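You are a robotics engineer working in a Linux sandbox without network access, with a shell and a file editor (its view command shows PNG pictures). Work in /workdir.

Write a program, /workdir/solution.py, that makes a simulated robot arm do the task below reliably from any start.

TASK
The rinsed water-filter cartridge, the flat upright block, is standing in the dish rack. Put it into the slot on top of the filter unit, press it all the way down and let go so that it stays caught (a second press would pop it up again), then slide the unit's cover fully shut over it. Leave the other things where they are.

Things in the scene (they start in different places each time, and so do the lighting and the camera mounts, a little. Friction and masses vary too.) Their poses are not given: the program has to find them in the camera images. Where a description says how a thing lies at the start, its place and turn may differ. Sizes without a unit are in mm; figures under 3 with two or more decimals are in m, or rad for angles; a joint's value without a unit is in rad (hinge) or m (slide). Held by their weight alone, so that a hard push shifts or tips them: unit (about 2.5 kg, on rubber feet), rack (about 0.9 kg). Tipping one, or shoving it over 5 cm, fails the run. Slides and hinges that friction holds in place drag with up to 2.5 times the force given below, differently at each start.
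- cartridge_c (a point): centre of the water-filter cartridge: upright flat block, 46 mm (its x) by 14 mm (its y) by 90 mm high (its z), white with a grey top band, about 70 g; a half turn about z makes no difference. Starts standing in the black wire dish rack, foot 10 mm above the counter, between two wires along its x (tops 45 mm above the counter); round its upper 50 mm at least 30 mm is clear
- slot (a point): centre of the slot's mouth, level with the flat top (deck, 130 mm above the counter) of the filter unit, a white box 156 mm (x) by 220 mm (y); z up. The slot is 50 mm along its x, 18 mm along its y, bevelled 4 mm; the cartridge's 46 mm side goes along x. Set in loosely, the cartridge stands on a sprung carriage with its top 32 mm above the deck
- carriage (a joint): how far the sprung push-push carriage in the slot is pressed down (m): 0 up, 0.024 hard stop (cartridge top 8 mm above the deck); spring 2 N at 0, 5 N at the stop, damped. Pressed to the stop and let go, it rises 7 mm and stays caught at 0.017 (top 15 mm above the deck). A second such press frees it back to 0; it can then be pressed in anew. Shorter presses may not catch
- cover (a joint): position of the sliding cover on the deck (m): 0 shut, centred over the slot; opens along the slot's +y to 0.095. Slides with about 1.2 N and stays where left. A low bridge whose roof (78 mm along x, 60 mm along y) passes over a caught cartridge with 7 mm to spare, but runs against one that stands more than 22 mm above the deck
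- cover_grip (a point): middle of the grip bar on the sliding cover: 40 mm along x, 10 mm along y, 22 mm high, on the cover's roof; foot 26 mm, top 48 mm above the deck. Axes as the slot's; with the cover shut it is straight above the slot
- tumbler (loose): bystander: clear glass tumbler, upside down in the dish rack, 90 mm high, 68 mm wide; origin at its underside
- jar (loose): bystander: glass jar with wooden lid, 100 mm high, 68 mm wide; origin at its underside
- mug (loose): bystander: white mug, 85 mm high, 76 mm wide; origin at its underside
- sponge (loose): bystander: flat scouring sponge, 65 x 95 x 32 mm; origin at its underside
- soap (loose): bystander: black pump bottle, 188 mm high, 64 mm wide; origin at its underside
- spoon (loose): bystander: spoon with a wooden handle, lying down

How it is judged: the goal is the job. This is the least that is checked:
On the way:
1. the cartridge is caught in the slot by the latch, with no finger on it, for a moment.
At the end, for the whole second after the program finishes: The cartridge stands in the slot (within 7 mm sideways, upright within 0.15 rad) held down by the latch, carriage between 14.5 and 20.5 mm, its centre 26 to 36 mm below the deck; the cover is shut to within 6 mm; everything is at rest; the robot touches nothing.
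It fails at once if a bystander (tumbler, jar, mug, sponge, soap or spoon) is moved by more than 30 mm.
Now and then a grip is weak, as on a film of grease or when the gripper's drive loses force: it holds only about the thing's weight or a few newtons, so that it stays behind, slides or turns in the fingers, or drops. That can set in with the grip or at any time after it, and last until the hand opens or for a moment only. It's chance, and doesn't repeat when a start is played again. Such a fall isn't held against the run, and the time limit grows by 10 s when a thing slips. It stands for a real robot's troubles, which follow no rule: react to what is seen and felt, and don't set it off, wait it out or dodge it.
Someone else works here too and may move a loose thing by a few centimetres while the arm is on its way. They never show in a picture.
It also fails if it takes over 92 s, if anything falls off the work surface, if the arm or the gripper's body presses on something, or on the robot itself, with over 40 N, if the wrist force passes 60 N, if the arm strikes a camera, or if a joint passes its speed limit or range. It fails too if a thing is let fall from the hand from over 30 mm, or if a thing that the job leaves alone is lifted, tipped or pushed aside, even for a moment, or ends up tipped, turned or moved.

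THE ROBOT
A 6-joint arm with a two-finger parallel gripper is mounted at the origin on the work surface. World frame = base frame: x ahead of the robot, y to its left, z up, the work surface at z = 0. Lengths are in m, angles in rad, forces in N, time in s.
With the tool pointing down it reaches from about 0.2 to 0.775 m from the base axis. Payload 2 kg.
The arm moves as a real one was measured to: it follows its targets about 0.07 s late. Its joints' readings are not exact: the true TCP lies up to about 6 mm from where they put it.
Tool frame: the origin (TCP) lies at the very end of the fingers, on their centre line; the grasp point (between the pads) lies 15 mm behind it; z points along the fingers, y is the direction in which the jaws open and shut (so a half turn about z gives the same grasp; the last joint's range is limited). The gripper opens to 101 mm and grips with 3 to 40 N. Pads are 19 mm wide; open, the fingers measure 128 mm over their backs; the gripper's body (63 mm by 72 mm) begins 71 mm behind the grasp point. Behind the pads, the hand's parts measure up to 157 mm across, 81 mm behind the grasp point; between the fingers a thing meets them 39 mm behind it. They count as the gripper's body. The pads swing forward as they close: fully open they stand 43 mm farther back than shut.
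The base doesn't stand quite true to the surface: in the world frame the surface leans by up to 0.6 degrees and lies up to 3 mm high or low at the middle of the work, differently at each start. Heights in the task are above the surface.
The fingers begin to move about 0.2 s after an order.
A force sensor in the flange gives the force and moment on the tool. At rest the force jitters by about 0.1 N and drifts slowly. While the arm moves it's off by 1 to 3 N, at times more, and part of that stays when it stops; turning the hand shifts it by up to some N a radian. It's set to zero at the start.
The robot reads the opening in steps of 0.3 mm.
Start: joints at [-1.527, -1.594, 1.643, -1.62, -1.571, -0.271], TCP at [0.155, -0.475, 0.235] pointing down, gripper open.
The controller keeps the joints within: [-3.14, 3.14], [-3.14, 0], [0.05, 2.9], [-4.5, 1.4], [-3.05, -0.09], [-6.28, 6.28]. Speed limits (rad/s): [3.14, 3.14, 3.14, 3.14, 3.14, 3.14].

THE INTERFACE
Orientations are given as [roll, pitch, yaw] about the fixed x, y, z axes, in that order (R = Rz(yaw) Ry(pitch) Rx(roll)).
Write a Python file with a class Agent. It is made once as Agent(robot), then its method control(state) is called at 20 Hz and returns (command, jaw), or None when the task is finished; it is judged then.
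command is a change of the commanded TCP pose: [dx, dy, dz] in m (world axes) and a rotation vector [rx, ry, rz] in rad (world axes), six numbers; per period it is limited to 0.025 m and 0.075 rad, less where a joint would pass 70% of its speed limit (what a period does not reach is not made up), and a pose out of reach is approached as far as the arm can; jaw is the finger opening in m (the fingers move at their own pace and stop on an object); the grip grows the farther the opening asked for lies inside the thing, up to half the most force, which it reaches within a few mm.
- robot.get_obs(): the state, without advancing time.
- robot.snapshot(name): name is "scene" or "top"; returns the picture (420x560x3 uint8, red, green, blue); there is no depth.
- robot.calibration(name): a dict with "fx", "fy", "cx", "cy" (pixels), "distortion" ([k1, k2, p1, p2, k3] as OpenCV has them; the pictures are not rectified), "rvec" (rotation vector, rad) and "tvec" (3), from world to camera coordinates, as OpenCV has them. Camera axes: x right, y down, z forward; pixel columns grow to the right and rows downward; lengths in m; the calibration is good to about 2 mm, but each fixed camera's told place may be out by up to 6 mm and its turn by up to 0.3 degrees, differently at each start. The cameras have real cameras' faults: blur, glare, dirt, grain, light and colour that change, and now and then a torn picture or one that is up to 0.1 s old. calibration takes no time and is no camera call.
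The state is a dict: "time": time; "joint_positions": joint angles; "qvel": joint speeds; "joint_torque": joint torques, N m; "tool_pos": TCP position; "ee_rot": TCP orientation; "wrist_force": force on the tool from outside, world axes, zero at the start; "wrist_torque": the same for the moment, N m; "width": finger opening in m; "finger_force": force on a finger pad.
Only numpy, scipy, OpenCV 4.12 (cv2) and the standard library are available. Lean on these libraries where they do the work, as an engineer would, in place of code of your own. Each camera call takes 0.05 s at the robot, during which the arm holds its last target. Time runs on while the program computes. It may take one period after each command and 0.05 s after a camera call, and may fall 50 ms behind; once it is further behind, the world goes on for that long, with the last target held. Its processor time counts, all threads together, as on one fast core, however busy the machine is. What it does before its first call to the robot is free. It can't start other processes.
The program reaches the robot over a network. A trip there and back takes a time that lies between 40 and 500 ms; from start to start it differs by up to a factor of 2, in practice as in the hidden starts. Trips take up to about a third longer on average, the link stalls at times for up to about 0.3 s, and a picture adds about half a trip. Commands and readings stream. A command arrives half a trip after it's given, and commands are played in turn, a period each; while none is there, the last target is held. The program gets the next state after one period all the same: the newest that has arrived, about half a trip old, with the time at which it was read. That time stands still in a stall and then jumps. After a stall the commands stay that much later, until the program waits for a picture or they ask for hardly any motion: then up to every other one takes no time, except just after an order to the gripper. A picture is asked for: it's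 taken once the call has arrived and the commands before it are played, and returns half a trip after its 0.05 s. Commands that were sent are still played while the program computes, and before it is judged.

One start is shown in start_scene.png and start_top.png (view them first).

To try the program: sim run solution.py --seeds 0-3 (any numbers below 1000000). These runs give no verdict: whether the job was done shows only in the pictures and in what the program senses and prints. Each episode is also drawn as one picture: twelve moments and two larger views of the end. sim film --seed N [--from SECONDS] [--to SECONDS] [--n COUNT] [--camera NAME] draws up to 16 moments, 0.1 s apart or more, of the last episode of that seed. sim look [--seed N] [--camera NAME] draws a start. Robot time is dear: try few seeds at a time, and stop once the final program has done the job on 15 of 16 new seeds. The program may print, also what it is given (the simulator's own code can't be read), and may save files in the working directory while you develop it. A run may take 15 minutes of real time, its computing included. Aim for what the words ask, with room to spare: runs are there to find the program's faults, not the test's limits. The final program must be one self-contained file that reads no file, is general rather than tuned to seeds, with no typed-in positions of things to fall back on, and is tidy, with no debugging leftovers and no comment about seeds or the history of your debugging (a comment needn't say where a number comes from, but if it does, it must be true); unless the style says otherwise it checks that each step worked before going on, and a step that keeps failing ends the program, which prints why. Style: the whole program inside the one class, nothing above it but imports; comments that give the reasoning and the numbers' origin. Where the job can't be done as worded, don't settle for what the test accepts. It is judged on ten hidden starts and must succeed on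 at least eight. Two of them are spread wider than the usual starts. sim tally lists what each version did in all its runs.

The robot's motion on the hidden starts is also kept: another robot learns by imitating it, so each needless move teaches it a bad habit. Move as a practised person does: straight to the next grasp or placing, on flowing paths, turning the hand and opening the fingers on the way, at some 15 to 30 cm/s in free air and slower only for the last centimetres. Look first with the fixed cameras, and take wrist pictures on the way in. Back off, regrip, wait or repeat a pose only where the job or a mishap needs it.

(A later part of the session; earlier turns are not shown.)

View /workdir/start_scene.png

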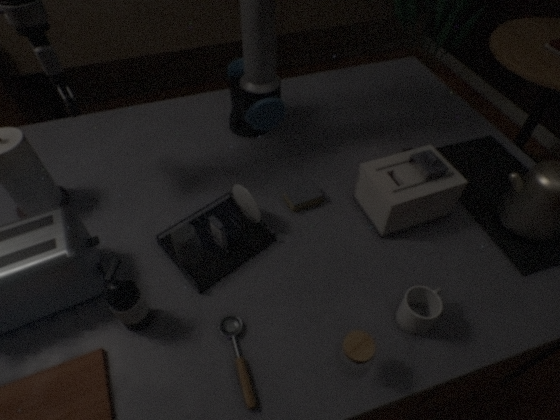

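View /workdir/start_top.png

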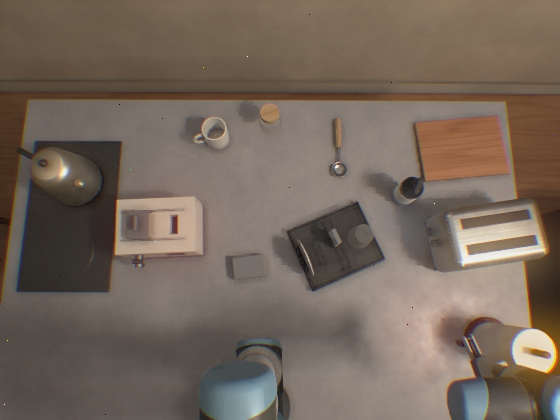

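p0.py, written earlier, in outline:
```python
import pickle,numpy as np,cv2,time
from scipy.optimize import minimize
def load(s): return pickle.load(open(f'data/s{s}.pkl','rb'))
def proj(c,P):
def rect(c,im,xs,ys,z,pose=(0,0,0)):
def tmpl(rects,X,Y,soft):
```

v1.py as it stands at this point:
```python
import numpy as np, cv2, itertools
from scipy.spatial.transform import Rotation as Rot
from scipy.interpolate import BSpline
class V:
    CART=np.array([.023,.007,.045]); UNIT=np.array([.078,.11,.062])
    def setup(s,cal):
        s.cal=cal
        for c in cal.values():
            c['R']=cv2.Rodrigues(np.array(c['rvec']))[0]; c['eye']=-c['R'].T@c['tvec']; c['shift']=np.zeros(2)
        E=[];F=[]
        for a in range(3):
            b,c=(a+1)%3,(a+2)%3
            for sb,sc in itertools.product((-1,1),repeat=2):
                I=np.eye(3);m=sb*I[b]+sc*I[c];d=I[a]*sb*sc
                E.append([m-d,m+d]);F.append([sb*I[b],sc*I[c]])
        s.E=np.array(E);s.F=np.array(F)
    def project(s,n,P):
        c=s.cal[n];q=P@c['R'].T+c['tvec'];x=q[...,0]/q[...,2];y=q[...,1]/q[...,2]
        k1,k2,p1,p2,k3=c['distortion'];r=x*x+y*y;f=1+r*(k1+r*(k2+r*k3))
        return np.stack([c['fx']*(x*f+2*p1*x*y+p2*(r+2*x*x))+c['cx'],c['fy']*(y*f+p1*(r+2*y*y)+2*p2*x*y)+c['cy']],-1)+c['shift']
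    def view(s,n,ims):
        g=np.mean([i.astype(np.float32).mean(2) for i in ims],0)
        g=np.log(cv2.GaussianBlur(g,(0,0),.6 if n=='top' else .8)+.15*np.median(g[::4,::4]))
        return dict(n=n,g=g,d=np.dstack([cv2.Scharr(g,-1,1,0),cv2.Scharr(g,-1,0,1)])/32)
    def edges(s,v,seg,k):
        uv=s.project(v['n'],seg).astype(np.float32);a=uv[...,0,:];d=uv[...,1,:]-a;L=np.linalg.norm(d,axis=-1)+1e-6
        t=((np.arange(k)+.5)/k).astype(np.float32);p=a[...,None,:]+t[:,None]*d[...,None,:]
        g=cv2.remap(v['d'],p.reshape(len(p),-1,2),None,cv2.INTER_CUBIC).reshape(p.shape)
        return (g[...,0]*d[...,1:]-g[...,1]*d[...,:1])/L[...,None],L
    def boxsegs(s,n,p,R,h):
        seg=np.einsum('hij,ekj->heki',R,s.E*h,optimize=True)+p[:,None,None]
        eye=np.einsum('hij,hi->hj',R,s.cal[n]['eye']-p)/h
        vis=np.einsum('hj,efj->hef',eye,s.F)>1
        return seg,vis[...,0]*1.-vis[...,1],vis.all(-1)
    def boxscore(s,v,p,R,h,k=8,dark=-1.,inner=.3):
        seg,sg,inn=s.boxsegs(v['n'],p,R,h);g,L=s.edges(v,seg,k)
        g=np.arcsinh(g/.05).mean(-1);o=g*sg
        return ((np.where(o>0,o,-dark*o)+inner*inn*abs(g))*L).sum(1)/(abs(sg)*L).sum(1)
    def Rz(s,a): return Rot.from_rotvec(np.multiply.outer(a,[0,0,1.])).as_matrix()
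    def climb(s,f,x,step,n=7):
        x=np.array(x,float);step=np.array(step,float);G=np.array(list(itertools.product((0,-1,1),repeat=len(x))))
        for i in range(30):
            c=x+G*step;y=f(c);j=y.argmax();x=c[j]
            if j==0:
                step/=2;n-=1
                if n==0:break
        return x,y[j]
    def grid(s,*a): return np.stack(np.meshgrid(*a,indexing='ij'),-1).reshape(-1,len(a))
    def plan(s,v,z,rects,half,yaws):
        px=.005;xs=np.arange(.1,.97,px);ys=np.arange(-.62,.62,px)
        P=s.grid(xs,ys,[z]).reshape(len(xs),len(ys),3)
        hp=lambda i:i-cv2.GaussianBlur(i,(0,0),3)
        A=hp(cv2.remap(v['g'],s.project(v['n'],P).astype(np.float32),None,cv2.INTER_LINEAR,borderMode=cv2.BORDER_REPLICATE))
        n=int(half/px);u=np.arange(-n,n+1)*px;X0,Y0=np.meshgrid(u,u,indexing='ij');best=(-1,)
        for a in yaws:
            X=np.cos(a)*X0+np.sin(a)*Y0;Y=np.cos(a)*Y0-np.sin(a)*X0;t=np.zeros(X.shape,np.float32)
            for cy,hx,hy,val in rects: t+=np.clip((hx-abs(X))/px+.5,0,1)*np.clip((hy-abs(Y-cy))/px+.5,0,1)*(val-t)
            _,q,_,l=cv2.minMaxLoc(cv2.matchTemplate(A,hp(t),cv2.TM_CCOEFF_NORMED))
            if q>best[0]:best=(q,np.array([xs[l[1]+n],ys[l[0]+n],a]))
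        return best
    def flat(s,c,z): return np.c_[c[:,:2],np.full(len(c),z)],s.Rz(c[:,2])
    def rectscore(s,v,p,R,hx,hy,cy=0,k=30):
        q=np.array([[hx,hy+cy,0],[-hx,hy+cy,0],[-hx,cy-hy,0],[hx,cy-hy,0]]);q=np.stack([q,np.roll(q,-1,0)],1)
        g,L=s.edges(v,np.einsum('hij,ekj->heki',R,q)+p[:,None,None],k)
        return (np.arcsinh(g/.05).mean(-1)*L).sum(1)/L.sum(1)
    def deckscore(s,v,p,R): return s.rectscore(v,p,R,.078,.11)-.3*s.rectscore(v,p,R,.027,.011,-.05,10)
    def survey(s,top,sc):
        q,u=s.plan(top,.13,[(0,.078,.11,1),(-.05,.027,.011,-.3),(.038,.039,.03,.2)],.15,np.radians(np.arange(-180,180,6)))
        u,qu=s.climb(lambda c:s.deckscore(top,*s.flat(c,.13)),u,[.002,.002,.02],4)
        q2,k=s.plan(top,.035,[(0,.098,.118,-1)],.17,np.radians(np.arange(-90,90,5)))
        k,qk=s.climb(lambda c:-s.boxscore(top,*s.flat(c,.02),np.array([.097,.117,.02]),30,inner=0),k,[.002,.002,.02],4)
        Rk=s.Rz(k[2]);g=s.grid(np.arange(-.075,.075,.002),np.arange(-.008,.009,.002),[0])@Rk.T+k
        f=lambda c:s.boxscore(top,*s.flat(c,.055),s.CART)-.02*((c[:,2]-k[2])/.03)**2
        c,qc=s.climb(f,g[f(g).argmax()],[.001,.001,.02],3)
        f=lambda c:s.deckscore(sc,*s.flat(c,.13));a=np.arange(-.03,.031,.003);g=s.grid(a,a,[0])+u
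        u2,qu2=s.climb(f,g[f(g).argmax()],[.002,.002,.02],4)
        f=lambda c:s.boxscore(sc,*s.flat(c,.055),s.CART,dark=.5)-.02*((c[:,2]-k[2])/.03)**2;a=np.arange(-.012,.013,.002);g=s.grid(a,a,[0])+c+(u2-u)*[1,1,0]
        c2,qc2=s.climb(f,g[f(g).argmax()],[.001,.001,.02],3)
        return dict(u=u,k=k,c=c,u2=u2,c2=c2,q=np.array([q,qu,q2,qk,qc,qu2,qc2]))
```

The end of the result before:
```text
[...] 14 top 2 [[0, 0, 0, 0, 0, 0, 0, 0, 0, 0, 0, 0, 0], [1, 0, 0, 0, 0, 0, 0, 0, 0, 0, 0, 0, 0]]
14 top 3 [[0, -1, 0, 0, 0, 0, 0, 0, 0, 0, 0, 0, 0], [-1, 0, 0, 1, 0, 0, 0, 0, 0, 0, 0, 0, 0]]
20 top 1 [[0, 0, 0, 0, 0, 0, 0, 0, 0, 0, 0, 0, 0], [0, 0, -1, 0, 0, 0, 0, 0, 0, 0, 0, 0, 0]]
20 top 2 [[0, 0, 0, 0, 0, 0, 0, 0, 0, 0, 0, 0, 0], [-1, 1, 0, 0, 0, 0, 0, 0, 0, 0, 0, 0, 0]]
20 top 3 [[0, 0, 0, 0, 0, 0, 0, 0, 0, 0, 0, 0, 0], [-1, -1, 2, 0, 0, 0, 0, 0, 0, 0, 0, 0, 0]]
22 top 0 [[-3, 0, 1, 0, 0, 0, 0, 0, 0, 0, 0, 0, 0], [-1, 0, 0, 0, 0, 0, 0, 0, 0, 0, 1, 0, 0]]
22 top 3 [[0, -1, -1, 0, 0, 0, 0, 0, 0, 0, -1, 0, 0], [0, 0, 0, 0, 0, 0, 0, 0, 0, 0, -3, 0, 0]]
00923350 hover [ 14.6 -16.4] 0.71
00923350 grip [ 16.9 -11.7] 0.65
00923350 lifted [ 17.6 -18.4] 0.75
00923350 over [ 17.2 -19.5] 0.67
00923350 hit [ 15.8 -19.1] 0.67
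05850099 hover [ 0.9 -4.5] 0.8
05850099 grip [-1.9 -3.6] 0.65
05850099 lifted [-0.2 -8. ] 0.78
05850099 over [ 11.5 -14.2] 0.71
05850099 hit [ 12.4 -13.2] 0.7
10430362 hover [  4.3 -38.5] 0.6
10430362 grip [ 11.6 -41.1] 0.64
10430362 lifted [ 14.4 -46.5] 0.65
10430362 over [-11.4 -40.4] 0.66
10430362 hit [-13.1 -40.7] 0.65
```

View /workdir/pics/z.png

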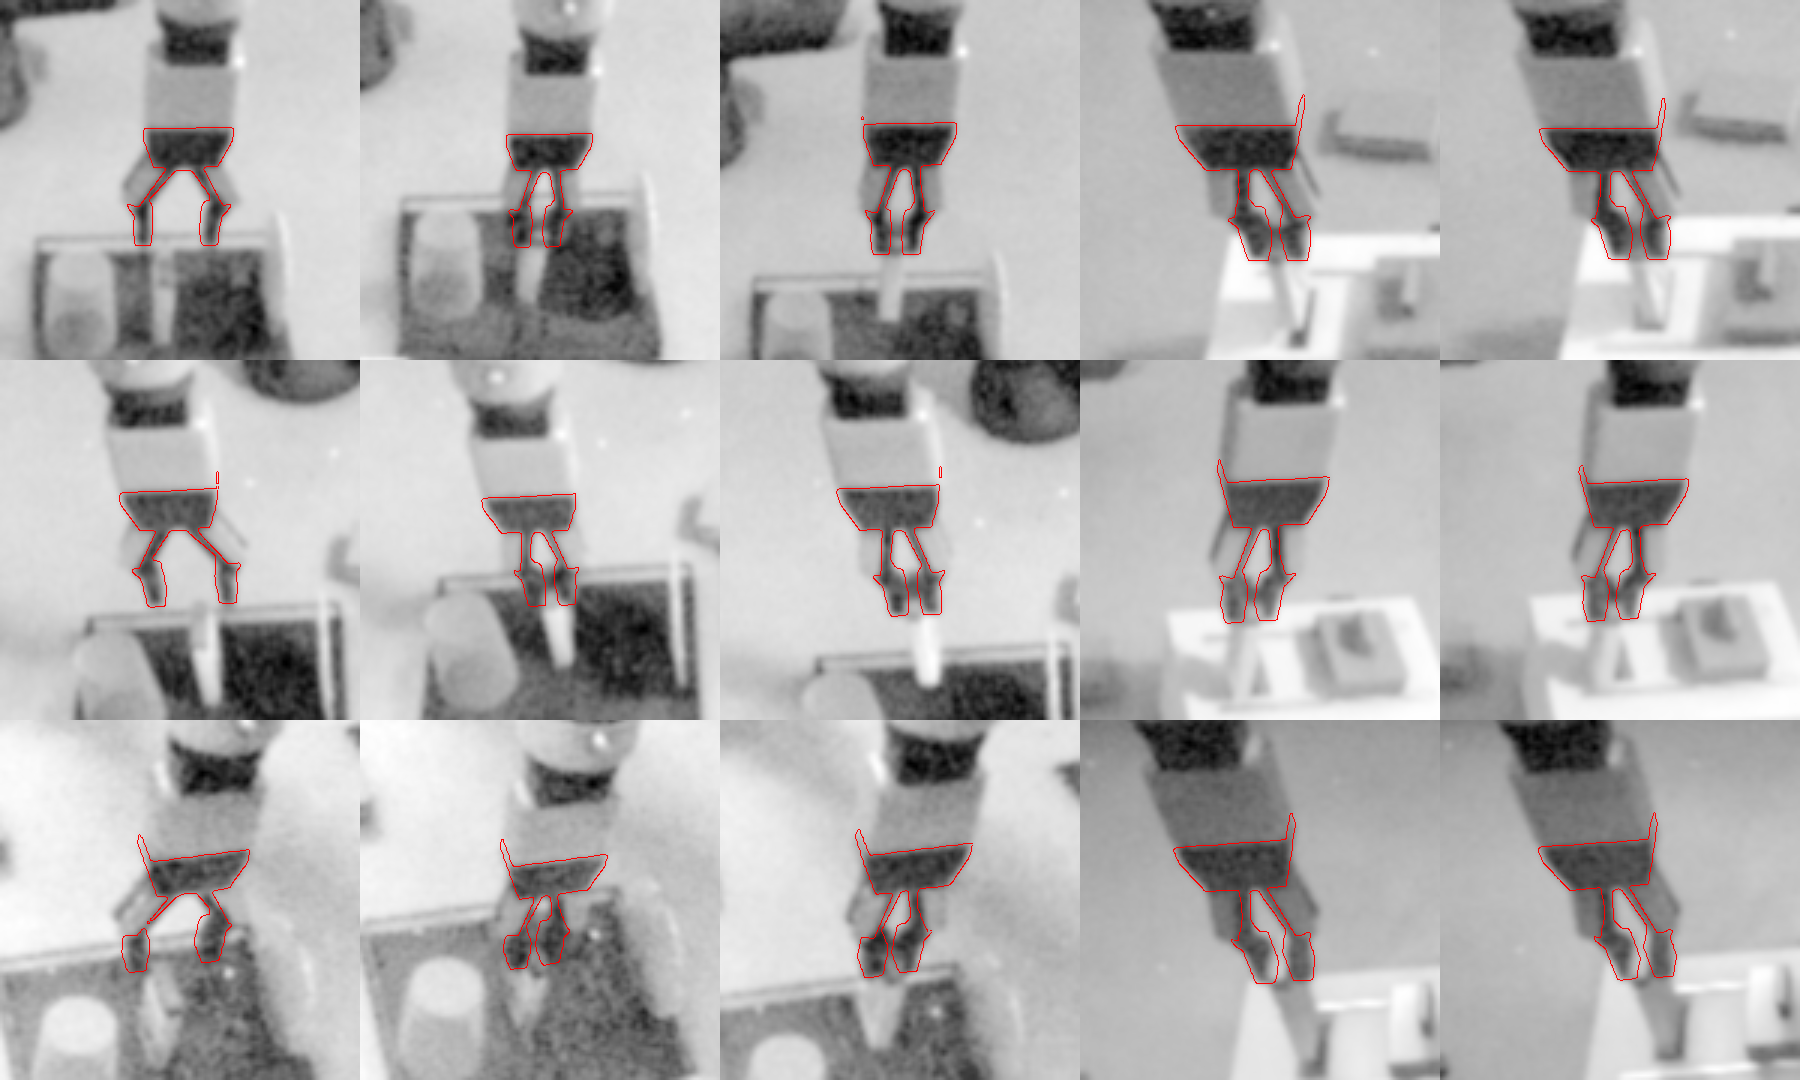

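```bash
cd /workdir; cat > t7.py <<'E'
from v1 import *; from p0 import load
np.set_printoptions(precision=1,suppress=True,linewidth=220)
def view(n,ims,gam):
    g=np.mean([i.astype(np.float32).mean(2) for i in ims],0);g=(g/np.median(g[130:330,100:470]))**gam/gam
    g=cv2.GaussianBlur(g,(0,0),.5 if n=='top' else .8)
    return dict(n=n,g=g,d=np.dstack([cv2.Scharr(g,-1,1,0),cv2.Scharr(g,-1,0,1)])/32)
D=[]
for i in range(24):
    d=load(i);s=V();s.setup(d['cal']);D.append((d,s,s.survey(s.view('top',d['im']['top']),s.view('scene',d['im']['scene']))))
for gam in(.2,1,2):
    A=[];B=[]
    for d,s,r in D:
        a=[];b=[]
        for n,u,c in(('top',r['u'],r['c']),('scene',r['u2'],r['c2'])):
            v=view(n,d['im'][n],gam)
            x,_=s.climb(lambda C:np.array([s.rectscore(v,*s.flat(np.r_[c[:2],u[2]][None],.13),.078+c[2],.11+c[3])[0] for c in C]),np.r_[u[:2],0,0],[.0005]*4,2);a+=list(x[2:]*1e3)
            y,_=s.climb(lambda C:s.boxscore(v,*s.flat(np.c_[C,np.full(len(C),r['k'][2])],.055),s.CART),c[:2],[.001]*2,3);b.append(y-x[:2])
        A.append(a);B.append(np.r_[r['c'][1],b[1]-b[0]]*1e3)
    B=np.array(B);print(gam,np.mean(A,0),np.std(A,0));print(B[B[:,0].argsort()].T.round(1))
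E
python3 t7.py
```

```text
0.2 [0.4 0.7 0.6 1. ] [0.4 0.4 0.8 0.8]
[[-297.3 -252.  -239.4 -238.  -228.1 -216.4 -211.2 -205.6 -180.  -138.2 -123.2  -92.1   77.5   79.3   91.1   96.1   99.3  119.5  184.6  197.7  205.1  212.5  258.1  275.7]
 [  -1.3    9.2   -1.     6.5    0.5   -2.     3.5   -6.    -8.     0.    -2.3   -1.    -3.5   -2.5   -0.7   -3.3   -2.2    0.5   -0.8    2.2   -2.    -2.5   -0.3   -5.7]
 [  -1.7   -1.7    3.    -1.5    0.     0.     1.3    3.7    3.3    0.5    2.    -2.    -0.8   -2.     1.3    4.     1.5   -3.3   -6.     1.    -3.5   -0.5    0.     4.2]]
1 [0.2 0.5 0.2 0.6] [0.4 0.4 0.8 0.8]
[[-297.3 -252.  -239.4 -238.  -228.1 -216.4 -211.2 -205.6 -180.  -138.2 -123.2  -92.1   77.5   79.3   91.1   96.1   99.3  119.5  184.6  197.7  205.1  212.5  258.1  275.7]
 [  -0.5   21.2   -1.5    6.7    1.    -0.8    2.    -5.3   -8.3    0.2   -1.3   -1.2   -4.8   -2.8   -0.5   -1.8   -1.5    0.    -1.     3.2   -2.    -2.8   -0.3   -5. ]
 [  -1.5  -14.5    3.8   -1.8    1.3    0.     1.     3.5    3.5    0.5    2.5   -1.7    1.    -2.     1.3    4.5    1.    -2.5   -5.5    1.    -3.5   -0.8    0.     4.2]]
2 [ 0.1  0.4 -0.2  0.2] [0.4 0.3 0.8 0.8]
[[-297.3 -252.  -239.4 -238.  -228.1 -216.4 -211.2 -205.6 -180.  -138.2 -123.2  -92.1   77.5   79.3   91.1   96.1   99.3  119.5  184.6  197.7  205.1  212.5  258.1  275.7]
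 [   0.7   21.5   -1.7    7.5    1.2   -1.2   -0.5   -5.    -8.8    0.5   -0.5   -2.    -4.2   -3.5    0.3   -1.3   -1.    -0.8   -0.5   12.    -1.3   -3.    -0.3   -5.5]
 [  -1.7  -14.7    4.2   -2.     1.3    0.     1.8    3.5    3.5    0.7    3.    -1.5    1.3   -1.2    0.5    4.5    1.8   -1.5   -4.5    2.5   -2.8   -0.8    0.     4.5]]
```

```bash
cd /workdir; cat > solution.py <<'E'
import itertools
from collections import deque

import cv2
import numpy as np
from scipy.interpolate import BSpline
from scipy.spatial.transform import Rotation


class Agent:
    DT = 0.05
    UP = np.array([0.0, 0.0, 1.0])
    CARTRIDGE = np.array([0.023, 0.007, 0.045])
    RACKED = 0.055
    DECK = 0.130
    SLOT_Y = -0.050
    FINGER = 0.013
    CAP_HEIGHT, CAP_RADIUS = 0.385, 0.038
    OPEN, GRIP, DEPTH = 0.044, 0.004, 0.023
    CREEP, LEAD = 0.012, 0.004

    def __init__(self, robot):
        self.robot = robot
        self.cams = {}
        for name in ("top", "scene"):
            cam = dict(robot.calibration(name))
            cam["R"] = Rotation.from_rotvec(np.array(cam["rvec"])).as_matrix()
            cam["eye"] = -cam["R"].T @ cam["tvec"]
            self.cams[name] = cam
        ends, faces = [], []
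        for shift, i, j in itertools.product(range(3), (-1, 1), (-1, 1)):
            a, b, c = np.roll(np.eye(3), shift, 0)
            ends.append([i * b + j * c - i * j * a, i * b + j * c + i * j * a])
            faces.append([i * b, j * c])
        self.edge_ends, self.edge_faces = np.array(ends), np.array(faces)
        self.state = robot.get_obs()
        self.pos = np.array(self.state["tool_pos"], float)
        self.rot = Rotation.from_euler("xyz", self.state["ee_rot"])
        self.jaw = self.state["width"]
        self.speed = 0.0
        self.recent = deque(maxlen=4)
        self.job = self.run()

    def control(self, state):
        self.state = state
        self.recent.append(state)
        pos, rot = self.pos.copy(), self.rot
        try:
            next(self.job)
        except StopIteration:
            return None
        except RuntimeError as reason:
            print("Giving up:", reason)
            return None
        self.speed = np.linalg.norm(self.pos - pos) / self.DT
        return np.r_[self.pos - pos, (self.rot * rot.inv()).as_rotvec()], self.jaw

    def note(self, *a): pass

    # ---- the job
    def run(self):
        self.survey()
        yield from self.pick()
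        if not (yield from self.carry()):
            yield from self.settle()
            self.look("scene")
            raise RuntimeError("lost")
        if not (yield from self.insert()):
            self.look("scene")
            raise RuntimeError("blocked")
        yield from self.release()
        yield from self.press()
        yield from self.shut()
        yield from self.settle()
        self.look("scene")

    def pick(self):
        self.jaw = self.OPEN
        top = np.r_[self.cartridge[:2], 0.1]
        yield from self.arc(top + 0.04 * self.UP, 0.24, self.down(self.cartridge[2]))
        yield from self.settle()
        centre, yaw = self.sight_cartridge()
        grasp = centre + (self.CARTRIDGE[2] - self.DEPTH) * self.UP
        rest = self.force()
        if (yield from self.glide([grasp + 0.05 * self.UP, grasp + 0.035 * self.UP, grasp], self.down(yaw), 0.12,
                                  stop=lambda: self.state["wrist_force"][2] - rest[2] > 6)):
            return False
        self.jaw = self.GRIP
        for _ in range(30):
            yield
            if self.state["width"] < 0.017 and self.recent[-2]["width"] < 0.017:
                break
        self.note("grip", self.state["wrist_force"] - rest, self.state["finger_force"])
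        return self.holding()

    def holding(self):
        return 0.010 < self.state["width"] < 0.018

    def carry(self):
        slot, axes = self.slot_of(self.unit["top"])
        hang = 2 * self.CARTRIDGE[2] - self.DEPTH
        over_cover = (self.pos - slot) @ axes[:, 1] > 0
        height = self.DECK + hang + (0.085 if over_cover else 0.055)
        lost = yield from self.arc(slot + (hang + 0.03) * self.UP, height, self.down(self.unit["top"][2]),
                                   rise=0.09, stop=lambda: not self.holding())
        return not lost

    def insert(self):
        yield from self.settle()
        view, hand = self.sight_slot()
        self.sight_held(view, hand)
        hang = 2 * self.CARTRIDGE[2] - self.DEPTH
        mouth = self.slot + hang * self.UP
        rest = self.force()
        yield from self.glide([mouth + 0.018 * self.UP, mouth + 0.008 * self.UP], self.down(self.unit["top"][2]), 0.12, self.CREEP)
        lowest, stuck = np.inf, 0
        while lowest > mouth[2] - 0.009:
            z = self.state["tool_pos"][2]
            lowest, stuck = (z, 0) if z < lowest - 0.0005 else (lowest, stuck + 1)
            if stuck > 30 or not self.holding():
                return False
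            load = self.state["wrist_force"] - rest
            side = load @ self.axes[:, :2]
            side = np.clip(0.0012 * (side - np.clip(side, -1, 1)), -0.006, 0.006)
            sink = self.CREEP * np.clip((9 - load[2]) / 6, -0.15, 1)
            if z - self.pos[2] > self.LEAD:
                sink = min(sink, 0)
            self.pos = self.pos + (self.axes[:, :2] @ side - sink * self.UP) * self.DT
            yield
        self.note("entered", (self.pos - mouth) @ self.axes * 1e3, load)
        self.slot[:2] = self.pos[:2]
        jam = yield from self.glide([self.slot + (0.032 - self.DEPTH) * self.UP], speed=0.07,
                                    stop=lambda: self.state["wrist_force"][2] - rest[2] > 8)
        return not jam

    def fingers(self, opening):
        self.jaw = opening
        for _ in range(30):
            yield
            if abs(self.state["width"] - opening) < 0.008:
                break

    def release(self):
        yield from self.fingers(0.026)
        yield from self.glide([self.slot + 0.043 * self.UP])
        yield from self.fingers(0.0)

    def creep(self, direction, distance, rest, limit):
        end = self.pos @ direction + distance
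        for _ in range(200):
            if (rest - self.state["wrist_force"]) @ direction > limit:
                return np.array(self.state["tool_pos"])
            if self.state["tool_pos"] @ direction > end:
                break
            if (self.pos - self.state["tool_pos"]) @ direction < self.LEAD:
                self.pos = self.pos + direction * self.CREEP * self.DT
            yield
        return None

    def press(self):
        rest = self.force()
        yield from self.glide([self.slot + 0.016 * self.UP], speed=0.05, end_speed=self.CREEP)
        at = yield from self.creep(-self.UP, 0.018, rest, 9)
        self.note("stop at", (at - self.slot)[2] * 1e3)
        self.slot[2] = at[2] - 0.008
        yield from self.glide([self.slot + 0.021 * self.UP], speed=0.05)
        yield from self.settle(8)
        self.note("spring", self.force() - rest)

    def shut(self):
        along = self.axes[:, 1]
        spot = lambda y, z: self.slot + y * along + z * self.UP
        yield from self.glide([spot(0, .07), spot(.05, .07), spot(.10, .07), spot(.13, .07), spot(.13, .04), spot(.125, .034)], speed=0.2, end_speed=0.06)
        rest = self.force()
        yield from self.glide([spot(.025, .034)], speed=0.08, end_speed=self.CREEP)
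        at = yield from self.creep(-along, 0.014, rest, 6)
        self.note("cover at", None if at is None else (at - self.slot) @ along * 1e3)
        yield from self.glide([self.pos + .012 * along, self.pos + .012 * along + 0.05 * self.UP])

    # ---- motion
    def down(self, yaw):
        return Rotation.from_euler("xyz", [np.pi, 0, yaw])

    def force(self):
        return np.mean([s["wrist_force"] for s in self.recent], 0)

    def settle(self, periods=4):
        for _ in range(periods):
            yield

    def arc(self, goal, height, rot, rise=0.0, stop=None):
        a, b = np.r_[self.pos[:2], height], np.r_[goal[:2], height]
        points = [self.pos + rise * self.UP, a] if rise else []
        points += [0.7 * a + 0.3 * b, 0.3 * a + 0.7 * b, b, goal]
        return (yield from self.glide(points, rot, turn_after=0.6 * rise, stop=stop))

    def glide(self, points, rot=None, speed=0.28, end_speed=0.0, turn_after=0.0, stop=None):
        points = np.vstack([self.pos, points])
        k = min(3, len(points) - 1)
        knots = np.r_[[0] * k, np.linspace(0, 1, len(points) - k + 1), [1] * k]
        curve = BSpline(knots, points, k)(np.linspace(0, 1, 200))
        way = np.r_[0, np.cumsum(np.linalg.norm(np.diff(curve, axis=0), axis=1) + 1e-9)]
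        accel = 0.6
        pace = np.sqrt(np.minimum(self.speed ** 2 + 2 * accel * way, end_speed ** 2 + 2 * accel * (way[-1] - way)))
        pace = np.minimum(pace, speed)
        clock = np.r_[0, np.cumsum(2 * np.diff(way) / (pace[1:] + pace[:-1]))]
        start = self.rot
        turn = np.zeros(3) if rot is None else (rot * start.inv()).as_rotvec()
        steps = int(np.ceil(max(clock[-1], np.linalg.norm(turn) / 0.6) / self.DT))
        for t in np.linspace(0, clock[-1], steps + 1)[1:]:
            if stop and stop():
                return True
            self.pos = np.array([np.interp(t, clock, c) for c in curve.T])
            u = np.interp(np.interp(t, clock, way), [turn_after, way[-1]], [0, 1])
            self.rot = Rotation.from_rotvec(turn * u * u * (3 - 2 * u)) * start
            yield
        return False

    # ---- finding things
    def survey(self):
        top, scene = self.look("top"), self.look("scene")
        _, unit = self.match_plan(top, self.DECK, [(0, .078, .11, 1), (self.SLOT_Y, .027, .011, -.3), (.038, .039, .03, .2)], 0.15, range(-180, 180, 6))
        unit, q1 = self.fit(lambda c: self.deck_score(top, c), unit)
        seen, q2 = self.fit(lambda c: self.deck_score(scene, c), unit, (0.027, 0.027, 0))
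        self.unit = {"top": unit, "scene": seen}
        _, rack = self.match_plan(top, 0.02, [(0, .1, .12, -1)], 0.17, range(-90, 90, 5))
        rack, q3 = self.fit(lambda c: self.rack_score(top, c), rack, (0.006, 0.006, 0.04))
        rack_seen, q4 = self.fit(lambda c: self.rack_score(scene, c), rack + seen - unit, (0.009, 0.009, 0))
        self.rack = {"top": rack, "scene": rack_seen}
        self.cartridge, q5 = self.fit(lambda c: self.racked_score(top, c, rack[2]), rack, (0.066, 0.006, 0))
        self.note("survey", np.array([q1, q2, q3, q4, q5]), (self.cartridge - rack) @ self.yawed(rack[2]) * 1e3, (rack_seen - rack - seen + unit) * 1e3)

    def follow(self, poses, score):
        old = poses["scene"]
        near, q_near = self.fit(score, old)
        far, q_far = self.fit(score, old, (0.06, 0.06, 0.2), (0.005, 0.005, 0.05))
        move = (far if q_far > 1.1 * q_near else near) - old
        self.note("follow", move * 1e3, np.array([q_near, q_far]))
        if np.linalg.norm(move * [1, 1, 0.1]) > 0.006:
            for name in poses:
                poses[name] = poses[name] + move

    def sight_cartridge(self):
        cap = self.sight_cap(self.look("top"))
        view = self.look("scene")
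        hand = self.sight_hand(view)
        before = self.rack["top"]
        self.follow(self.rack, lambda c: self.rack_score(view, c))
        rack = self.rack["top"]
        self.cartridge = rack + self.yawed(rack[2] - before[2]) @ (self.cartridge - before)
        expected = self.cartridge + (self.unit["scene"] - self.unit["top"] + self.rack["scene"] - rack) * [.5, .5, 0]
        score = lambda c: self.racked_score(view, c, rack[2])
        seen, q = self.fit(lambda c: score(c) - 0.1 * (((c - expected)[:, :2] / 0.004) ** 2).sum(1), expected, (0.006, 0.006, 0))
        far, qf = self.fit(score, self.rack["scene"], (0.066, 0.006, 0))
        self.note("cart", (seen - expected) * 1e3, (far - expected) * 1e3, np.array([q, qf]))
        return self.fuse(np.r_[self.cartridge[:2], self.RACKED], cap, np.r_[seen[:2], self.RACKED], hand), rack[2]

    def sight_slot(self):
        cap = self.sight_cap(self.look("top"))
        view = self.look("scene")
        hand = self.sight_hand(view)
        self.follow(self.unit, lambda c: self.deck_score(view, c))
        from_top, self.axes = self.slot_of(self.unit["top"])
        self.slot = self.fuse(from_top, cap, self.slot_of(self.unit["scene"])[0], hand)
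        return view, hand

    def sight_held(self, view, hand):
        pass

    def slot_of(self, unit):
        axes = self.yawed(unit[2])
        return np.r_[unit[:2], self.DECK] + self.SLOT_Y * axes[:, 1], axes

    def fuse(self, from_top, cap, from_scene, hand):
        rows, sums = [self.UP[None] / 0.003], [[from_top[2] / 0.003]]
        for name, point, offset, sigma in (("top", from_top, cap, 0.002), ("scene", from_scene, hand, 0.0012)):
            if offset is None:
                offset, sigma = 0.0, 0.006
            ray = point - self.cams[name]["eye"]
            across = (np.eye(3) - np.outer(ray, ray) / (ray @ ray)) / sigma
            rows.append(across)
            sums.append(across @ (point - offset))
        out = np.linalg.lstsq(np.vstack(rows), np.concatenate(sums), rcond=None)[0]
        self.note("fuse dz %.1f" % ((out - from_top)[2] * 1e3), (np.vstack(rows) @ out - np.concatenate(sums)))
        return out

    def sight_cap(self, view):
        point = self.pos - self.CAP_HEIGHT * self.rot.apply(self.UP)
        centre = self.project("top", point)
        angles = np.linspace(0, 2 * np.pi, 40)
        ring = point + self.rot.apply(np.c_[np.cos(angles), np.sin(angles), 0 * angles]) * self.CAP_RADIUS
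        disc = self.paint("top", centre, 34, [(ring, 1.0)])
        rgb = view["rgb"]
        shift, q = self.align(np.log((rgb[..., 1] + rgb[..., 2] + 20) / (2 * rgb[..., 0] + 20)), centre, [disc])
        self.note("cap", shift, round(q, 2))
        return self.offset("top", point, shift) if q > 0.3 else None

    def sight_hand(self, view):
        y = 500 * self.state["width"]
        b = 55 - np.sqrt(55 ** 2 - (y + 3) ** 2)
        parts = [(0, 6, [(0, 87), (12, 87), (12, 100), (0, 100)]),
                 (0, 10, [(y, b), (y + 13, b), (y + 13, b + 31), (y, b + 31)]),
                 (0, 6, [(y + 2, b + 31), (y + 13, b + 27), (y + 23, b + 45), (y + 7, b + 45)]),
                 (0, 6, [(y + 7, b + 45), (y + 15, b + 45), (11, 92), (3, 92)]),
                 (1, 11.5, [(y + 13, b + 46), (y + 27, b + 51), (25, 107), (10, 103)]),
                 (2, 15, [(0, 97), (25.5, 97), (34.5, 123), (34.5, 137), (0, 137)]),
                 (3, 17, [(0, 138), (35.5, 138), (35.5, 197), (0, 197)])]
        hulls = [(self.pos + self.rot.apply([(x, side * a, -h) for a, h in outline for x in (-half, half)]) / 1000, shade)
                 for shade, half, outline in parts for side in (-1, 1)]
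        point = self.pos - 0.07 * self.rot.apply(self.UP)
        centre = self.project("scene", point)
        layers = [self.paint("scene", centre, 50, [(h, float(s == shade)) for h, s in hulls]) for shade in range(3)]
        shift, q = self.align(view["grey"], centre, layers)
        mask = np.zeros(view["grey"].shape, np.uint8)
        for hull, _ in hulls:
            cv2.fillConvexPoly(mask, cv2.convexHull((self.project("scene", hull) + shift).round().astype(np.int32)), 1)
        mask = cv2.dilate(mask, np.ones((5, 5))) > 0
        view["slope"][mask] = 0
        view["ridge"][mask] = 0
        self.note("hand", shift, round(q, 2))
        return self.offset("scene", point, shift) if q > 0.3 else None

    # ---- picture tools
    def paint(self, name, centre, radius, hulls):
        canvas = np.zeros((8 * radius + 4,) * 2, np.float32)
        for hull, value in hulls:
            pixels = (self.project(name, hull) - centre + radius + 0.5) * 4 - 0.5
            cv2.fillConvexPoly(canvas, cv2.convexHull((pixels * 16).round().astype(np.int32)), value, shift=4)
        return cv2.GaussianBlur(cv2.resize(canvas, None, fx=0.25, fy=0.25, interpolation=cv2.INTER_AREA), (0, 0), 1.0)

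    def detail(self, image):
        return image - cv2.GaussianBlur(image, (0, 0), 2.5)

    def align(self, image, centre, layers):
        reach, size = 12, len(layers[0])
        patch = self.detail(cv2.getRectSubPix(image, (size + 2 * reach,) * 2, tuple(centre)))
        layers = np.array([self.detail(layer) for layer in layers])
        basis = np.linalg.qr(layers.reshape(len(layers), -1).T)[0].T.reshape(layers.shape)
        explained = sum(cv2.matchTemplate(patch, b, cv2.TM_CCORR) ** 2 for b in basis)
        support = cv2.dilate((abs(layers).max(0) > 0.02).astype(np.float32), None)
        match = np.sqrt(explained / (abs(cv2.matchTemplate(patch ** 2, support, cv2.TM_CCORR)) + 1e-6))
        _, quality, _, (x, y) = cv2.minMaxLoc(match)
        if max(abs(x - reach), abs(y - reach)) == reach:
            return np.zeros(2), 0.0
        fine = [0.5 * (a - c) / (a - 2 * b + c) for a, b, c in (match[y, x - 1:x + 2], match[y - 1:y + 2, x])]
        return np.array([x, y]) - reach + fine, quality

    def offset(self, name, point, shift):
        cam = self.cams[name]
        return (point - cam["eye"]) @ cam["R"][2] * (shift / [cam["fx"], cam["fy"]]) @ cam["R"][:2]

    def look(self, name):
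        rgb = self.robot.snapshot(name).astype(np.float32)
        rgb = cv2.GaussianBlur(rgb, (0, 0), 0.6 if name == "top" else 0.8)
        grey = cv2.transform(rgb, np.ones((1, 3)))
        grey = 2 * np.sqrt(grey / (np.median(grey[::4, ::4]) + 1) + 0.1)
        slope = np.dstack([cv2.Scharr(grey, -1, 1, 0), cv2.Scharr(grey, -1, 0, 1)]) / 32
        return {"name": name, "rgb": rgb, "grey": grey, "slope": slope, "ridge": cv2.Laplacian(grey, -1)}

    def project(self, name, points):
        cam = self.cams[name]
        q = (points.reshape(-1, 3) @ cam["R"].T + cam["tvec"]).T.astype(np.float32)
        x, y = q[0] / q[2], q[1] / q[2]
        k1, k2, p1, p2, k3 = map(float, cam["distortion"])
        r = x * x + y * y
        radial = 1 + r * (k1 + r * (k2 + r * k3))
        u = cam["fx"] * (x * radial + 2 * p1 * x * y + p2 * (r + 2 * x * x)) + cam["cx"]
        v = cam["fy"] * (y * radial + 2 * p2 * x * y + p1 * (r + 2 * y * y)) + cam["cy"]
        return np.stack([u, v], -1).astype(np.float32).reshape(points.shape[:-1] + (2,))

    def sample(self, image, pixels):
        values = cv2.remap(image, pixels.reshape(len(pixels), -1, 2), None, cv2.INTER_CUBIC if len(pixels) < 100 else cv2.INTER_LINEAR)
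        return values.reshape(pixels.shape[:-1] + image.shape[2:])

    def yawed(self, yaw):
        return Rotation.from_rotvec(np.multiply.outer(yaw, self.UP)).as_matrix()

    def grid(self, *axes):
        return np.stack(np.meshgrid(*axes, indexing="ij"), -1).reshape(-1, len(axes))

    def level(self, poses, z):
        return np.c_[poses[:, :2], np.full(len(poses), z)], self.yawed(poses[:, 2])

    def place(self, frames, points):
        origins, axes = frames
        placed = points.reshape(-1, 3) @ axes.transpose(0, 2, 1) + origins[:, None]
        return placed.reshape((len(origins),) + points.shape)

    def fit(self, score, guess, reach=(0, 0, 0), step=(0.003, 0.003, 0.02)):
        step = np.array(step)
        offsets = self.grid(*[s * np.arange(-round(r / s), round(r / s) + 1) for r, s in zip(reach, step)])
        poses = guess + offsets @ self.yawed(guess[2]).T
        best = poses[score(poses).argmax()]
        around = self.grid(*[(0, -1, 1)] * 3) * step
        scale = 0.5
        for _ in range(25):
            poses = best + around * scale
            values = score(poses)
            best = poses[values.argmax()]
            if values.argmax() == 0:
                scale /= 2
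                if scale < 0.06:
                    break
        return best, values.max()

    def match_plan(self, view, z, rectangles, half, degrees):
        cell = 0.005
        xs, ys = np.arange(0.05, 0.97, cell), np.arange(-0.65, 0.65, cell)
        pixels = self.project(view["name"], self.grid(xs, ys, [z]).reshape(len(xs), len(ys), 3))
        plan = self.detail(cv2.remap(view["grey"], pixels, None, cv2.INTER_LINEAR, borderMode=cv2.BORDER_REPLICATE))
        n = int(half / cell)
        cells = self.grid(*[np.arange(-n, n + 1) * cell] * 2)
        best = (-1, None)
        for yaw in np.radians(degrees):
            x, y = (cells @ self.yawed(yaw)[:2, :2]).T
            model = np.zeros(len(cells), np.float32)
            for mid, hx, hy, value in rectangles:
                model += np.clip((hx - abs(x)) / cell + 0.5, 0, 1) * np.clip((hy - abs(y - mid)) / cell + 0.5, 0, 1) * (value - model)
            match = cv2.matchTemplate(plan, self.detail(model.reshape(2 * n + 1, -1)), cv2.TM_CCOEFF_NORMED)
            _, quality, _, (col, row) = cv2.minMaxLoc(match)
            if quality > best[0]:
                best = (quality, np.array([xs[row + n], ys[col + n], yaw]))
        return best

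    def trace(self, view, edges, count):
        ends = self.project(view["name"], edges)
        run = ends[..., 1:, :] - ends[..., :1, :]
        return ends[..., :1, :] + (np.arange(count, dtype=np.float32)[:, None] + 0.5) / count * run, run

    def contrast(self, view, edges, count):
        pixels, run = self.trace(view, edges, count)
        slope = self.sample(view["slope"], pixels)
        length = np.linalg.norm(run, axis=-1) + 1e-6
        across = (slope[..., 0] * run[..., 1] - slope[..., 1] * run[..., 0]) / length
        return self.temper(across).mean(-1), length[..., 0]

    def temper(self, contrast):
        return np.arcsinh(contrast / 0.05)

    def rectangle(self, hx, hy, mid=0.0):
        corners = np.array([[hx, mid + hy, 0], [-hx, mid + hy, 0], [-hx, mid - hy, 0], [hx, mid - hy, 0]])
        return np.stack([corners, np.roll(corners, -1, 0)], 1)

    def deck_score(self, view, poses):
        frames = self.level(poses, self.DECK)
        deck, _ = self.contrast(view, self.place(frames, self.rectangle(0.078, 0.110)), 24)
        slot, _ = self.contrast(view, self.place(frames, self.rectangle(0.027, 0.011, self.SLOT_Y)), 5)
        return deck.mean(1) - 0.2 * slot.mean(1)

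    def rack_score(self, view, poses):
        tray, _ = self.contrast(view, self.place(self.level(poses, self.TZ), self.rectangle(*self.TR)), 20)
        rim, _ = self.trace(view, self.place(self.level(poses, self.RZ), self.rectangle(*self.RR)), 20)
        return self.temper(self.sample(view["ridge"], rim)).mean((1, 2)) - tray.mean(1)
    TZ, TR, RZ, RR = 0.006, (0.102, 0.122), 0.028, (0.097, 0.117)

    def outline_score(self, view, frames, darker):
        origins, axes = frames
        eye = np.einsum("hij,hi->hj", axes, self.cams[view["name"]]["eye"] - origins) / self.CARTRIDGE
        seen = np.einsum("hj,efj->hef", eye, self.edge_faces) > 1
        side = 1.0 * seen[..., 0] - seen[..., 1]
        value, length = self.contrast(view, self.place(frames, self.edge_ends * self.CARTRIDGE), 10)
        value = np.maximum(value * side, -darker * value * side) + 0.3 * seen.all(-1) * abs(value)
        return (value * length).sum(1) / (abs(side) * length).sum(1)

    def racked_score(self, view, poses, yaw):
        frames = self.level(poses, self.RACKED)
        inside = self.grid((-.7, 0, .7), (-.5, .5), (-.6, -.2, .2, .6, 1)) * self.CARTRIDGE
        beside = self.grid((-.7, 0, .7), (-3.5, 3.5), (-.6, 0, .6)) * self.CARTRIDGE
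        light, dark = (self.sample(view["grey"], self.project(view["name"], self.place(frames, p))).mean(1) for p in (inside, beside))
        return self.outline_score(view, frames, -1 if view["name"] == "top" else 0.5) + (light - dark) - 0.05 * ((poses[:, 2] - yaw) / 0.03) ** 2
E
cat > dbg_tail.py <<'E'

import pickle
np.set_printoptions(precision=2,suppress=True,linewidth=200)
Base=Agent
class Rec:
    def __init__(s,r,a): s.r=r;s.a=a;s.get_obs=r.get_obs;s.calibration=r.calibration
    def snapshot(s,n):
        im=s.r.snapshot(n);a=s.a;a.shots.append(dict(tag=a.tag,n=n,im=im,st=a.state,pos=a.pos.copy(),rot=a.rot.as_quat()));return im
class Agent(Base):
    def __init__(s,r):
        s.log=[];s.shots=[];s.tag='';s.out=[];Base.__init__(s,Rec(r,s))
    def note(s,*a): print('%.1f'%s.state['time'],*a)
    def control(s,st):
        try:o=Base.control(s,st)
        except Exception:
            import traceback;print(traceback.format_exc());o=None
        g=s.job;t=[]
        while g is not None: t.append(g.__name__);g=g.gi_yieldfrom
        s.tag='/'.join(t[1:]);s.log.append((s.tag,s.pos.copy(),s.jaw,st))
        if o is None:
            k='%08d'%(abs(s.cams['top']['tvec'][0]*1e8)%1e8);print('key',k)
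            pickle.dump(dict(cal=s.cams,log=s.log,shots=s.shots),open('data/r%s.pkl'%k,'wb'))
        return o
E
cat > go.sh <<'E'
cat solution.py dbg_tail.py > dbg.py; sim run dbg.py --seeds $1 > out.txt; cat out.txt >> all.txt
awk '/^seed [0-9]+:/{s=$2;gsub(":","",s)} $1=="key"{print "mv data/r"$2".pkl data/run"s".pkl"}' out.txt | sh
grep -v -e 'printed:' -e ' key ' out.txt | sed 's/(forces smoothed.*limit)//'
E
cat > lg.py <<'E'
import sys,pickle,numpy as np
np.set_printoptions(precision=1,suppress=True,linewidth=200)
d=pickle.load(open(f'data/run{sys.argv[1]}.pkl','rb'))
for t,p,j,st in d['log'][::int(sys.argv[4]) if len(sys.argv)>4 else 2]:
    if float(sys.argv[2])<=st['time']<=float(sys.argv[3]):print(t,'%.2f'%st['time'],p*1e3,(st['tool_pos']-p)*1e3,st['wrist_force'],'%.1f %.1f'%(st['width']*1e3,st['finger_force']))
E
sh go.sh 2-5
```

```text
seed 2: ran (23.3 s, 0.05 s of it while the program computed)
  peaks : {'wrist_N': 32.19, 'joint_speed': 0.26}
    0.0 survey [2.96 2.77 3.66 2.98 3.27] [11.01  3.68 -6.25] [ -1.31   0.75 -15.  ]
    3.6 cap [ 0.13 -0.55] 0.62
    3.6 hand [ 1.45 -1.1 ] 0.8
    3.6 follow [0.75 0.19 0.  ] [2.88 2.88]
    3.6 cart [-1.26 -2.49 12.5 ] [-1.74 -2.76  8.75] [2.8  2.85]
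    3.6 fuse dz 1.6 [ 0.52 -0.75 -1.23 -0.2   0.45  0.74 -0.09]
    5.7 grip [-0.34 -0.24  2.01] 17.14963138103485
    8.5 cap [-3.64  1.16] 0.57
    8.5 hand [ 1.68 -1.93] 0.69
    8.5 follow [ 0.19 -0.37  6.25] [2.41 2.41]
    8.5 fuse dz 2.2 [ 0.75 -0.13  2.38 -0.47  0.08 -1.43 -0.02]
    11.2 entered [ -0.03   0.   -13.  ] [-0.24  0.2   0.83]
    16.1 stop at -0.3151945974210757
    16.8 spring [-0.02 -0.56 -0.36]
    20.9 cover at 15.134155517367782
seed 3: ran (21.02 s, 0.06 s of it while the program computed)
  peaks : {'wrist_N': 34.0, 'joint_speed': 0.23}; upsets: ['unit was moved 25 mm at 6.4 s']
    0.0 survey [2.67 2.41 3.34 2.64 3.27] [-22.08   4.95   1.25] [  3.08  -0.07 -11.25]
    2.7 cap [-0.5   0.98] 0.61
    2.7 hand [ 0.09 -0.43] 0.85
    2.7 follow [ 1.5   3.75 12.5 ] [2.65 2.65]
    2.7 cart [ 0.94  1.31 -3.75] [ 4.67  0.77 -6.25] [3.11 3.16]
    2.7 fuse dz -2.3 [-0.75  0.76  1.18 -0.07 -0.46 -0.71  0.34]
    4.6 grip [-0.1  0.2  3.2] 17.7700012922287
    7.0 cap [1.94 3.1 ] 0.55
    7.0 hand [ 1.06 -1.27] 0.76
    7.0 follow [-12.81  20.72   6.25] [0.12 1.97]
    7.0 fuse dz -1.4 [-0.46 -0.41 -1.95 -0.36  0.25  1.17  0.4 ]
    9.9 entered [ -0.    -0.02 -12.4 ] [ 0.02 -0.46  0.85]
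    14.3 stop at 3.1959773126036817
    14.9 spring [-0.34 -0.09  0.64]
    18.6 cover at 19.199878740852085
seed 4: ran (14.13 s, 0.05 s of it while the program computed)
  peaks : {'wrist_N': 17.49, 'joint_speed': 0.21}
    0.0 survey [2.85 2.34 2.79 2.14 2.7 ] [5.2  3.25 0.  ] [ 1.02  1.28 -5.  ]
    4.0 cap [2.   6.39] 0.65
    4.0 hand [ 0.57 -4.04] 0.66
    4.0 follow [ 0.38  1.5  12.5 ] [2.17 2.17]
    4.0 cart [-0.19  1.5  -2.5 ] [-0.29  1.66  0.  ] [2.04 2.05]
    4.0 fuse dz 2.2 [ 0.73 -1.63 -3.3  -0.87  0.98  1.98  0.23]
    6.1 grip [0.41 0.41 1.7 ] 18.106297552585602
    9.0 cap [-5.29  4.74] 0.66
    9.0 hand [-1.11 -3.94] 0.77
    9.0 follow [-0.38 -0.38  1.25] [2.49 2.49]
    9.0 fuse dz 1.3 [ 0.42 -0.01  3.24 -0.65  0.   -1.95  0.22]
    Giving up: blocked
seed 5: ran (13.13 s, 0.05 s of it while the program computed)
  peaks : {'wrist_N': 25.85, 'joint_speed': 0.27}
    0.0 survey [2.37 3.   3.17 2.94 3.07] [31.28 -2.06 -2.5 ] [ 10.1   -4.62 -12.5 ]
    3.3 cap [-3.06  4.58] 0.64
    3.3 hand [-1.15 -0.88] 0.55
    3.3 follow [-0.56 -0.56 20.  ] [2.67 2.67]
    3.3 cart [1.44 0.62 2.5 ] [2.43 0.75 2.5 ] [3.04 3.07]
    3.3 fuse dz 2.4 [ 0.79 -0.2   2.04 -0.35  0.12 -1.22 -0.1 ]
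    5.3 grip [ 0.3   0.83 -0.45] 17.42720514535904
    8.2 cap [2.37 2.88] 0.51
    8.2 hand [ 0.45 -1.82] 0.76
    8.2 follow [-0.19  0.    3.75] [2.77 2.77]
    8.2 fuse dz -0.3 [-0.11 -1.11 -2.62 -0.85  0.67  1.57  0.55]
    Giving up: blocked
seed 2 drawn, picture: /workdir/pics/film_32_2.png
seed 3 drawn, picture: /workdir/pics/film_32_3.png
seed 4 drawn, picture: /workdir/pics/film_32_4.png
seed 5 drawn, picture: /workdir/pics/film_32_5.png
4 run
```

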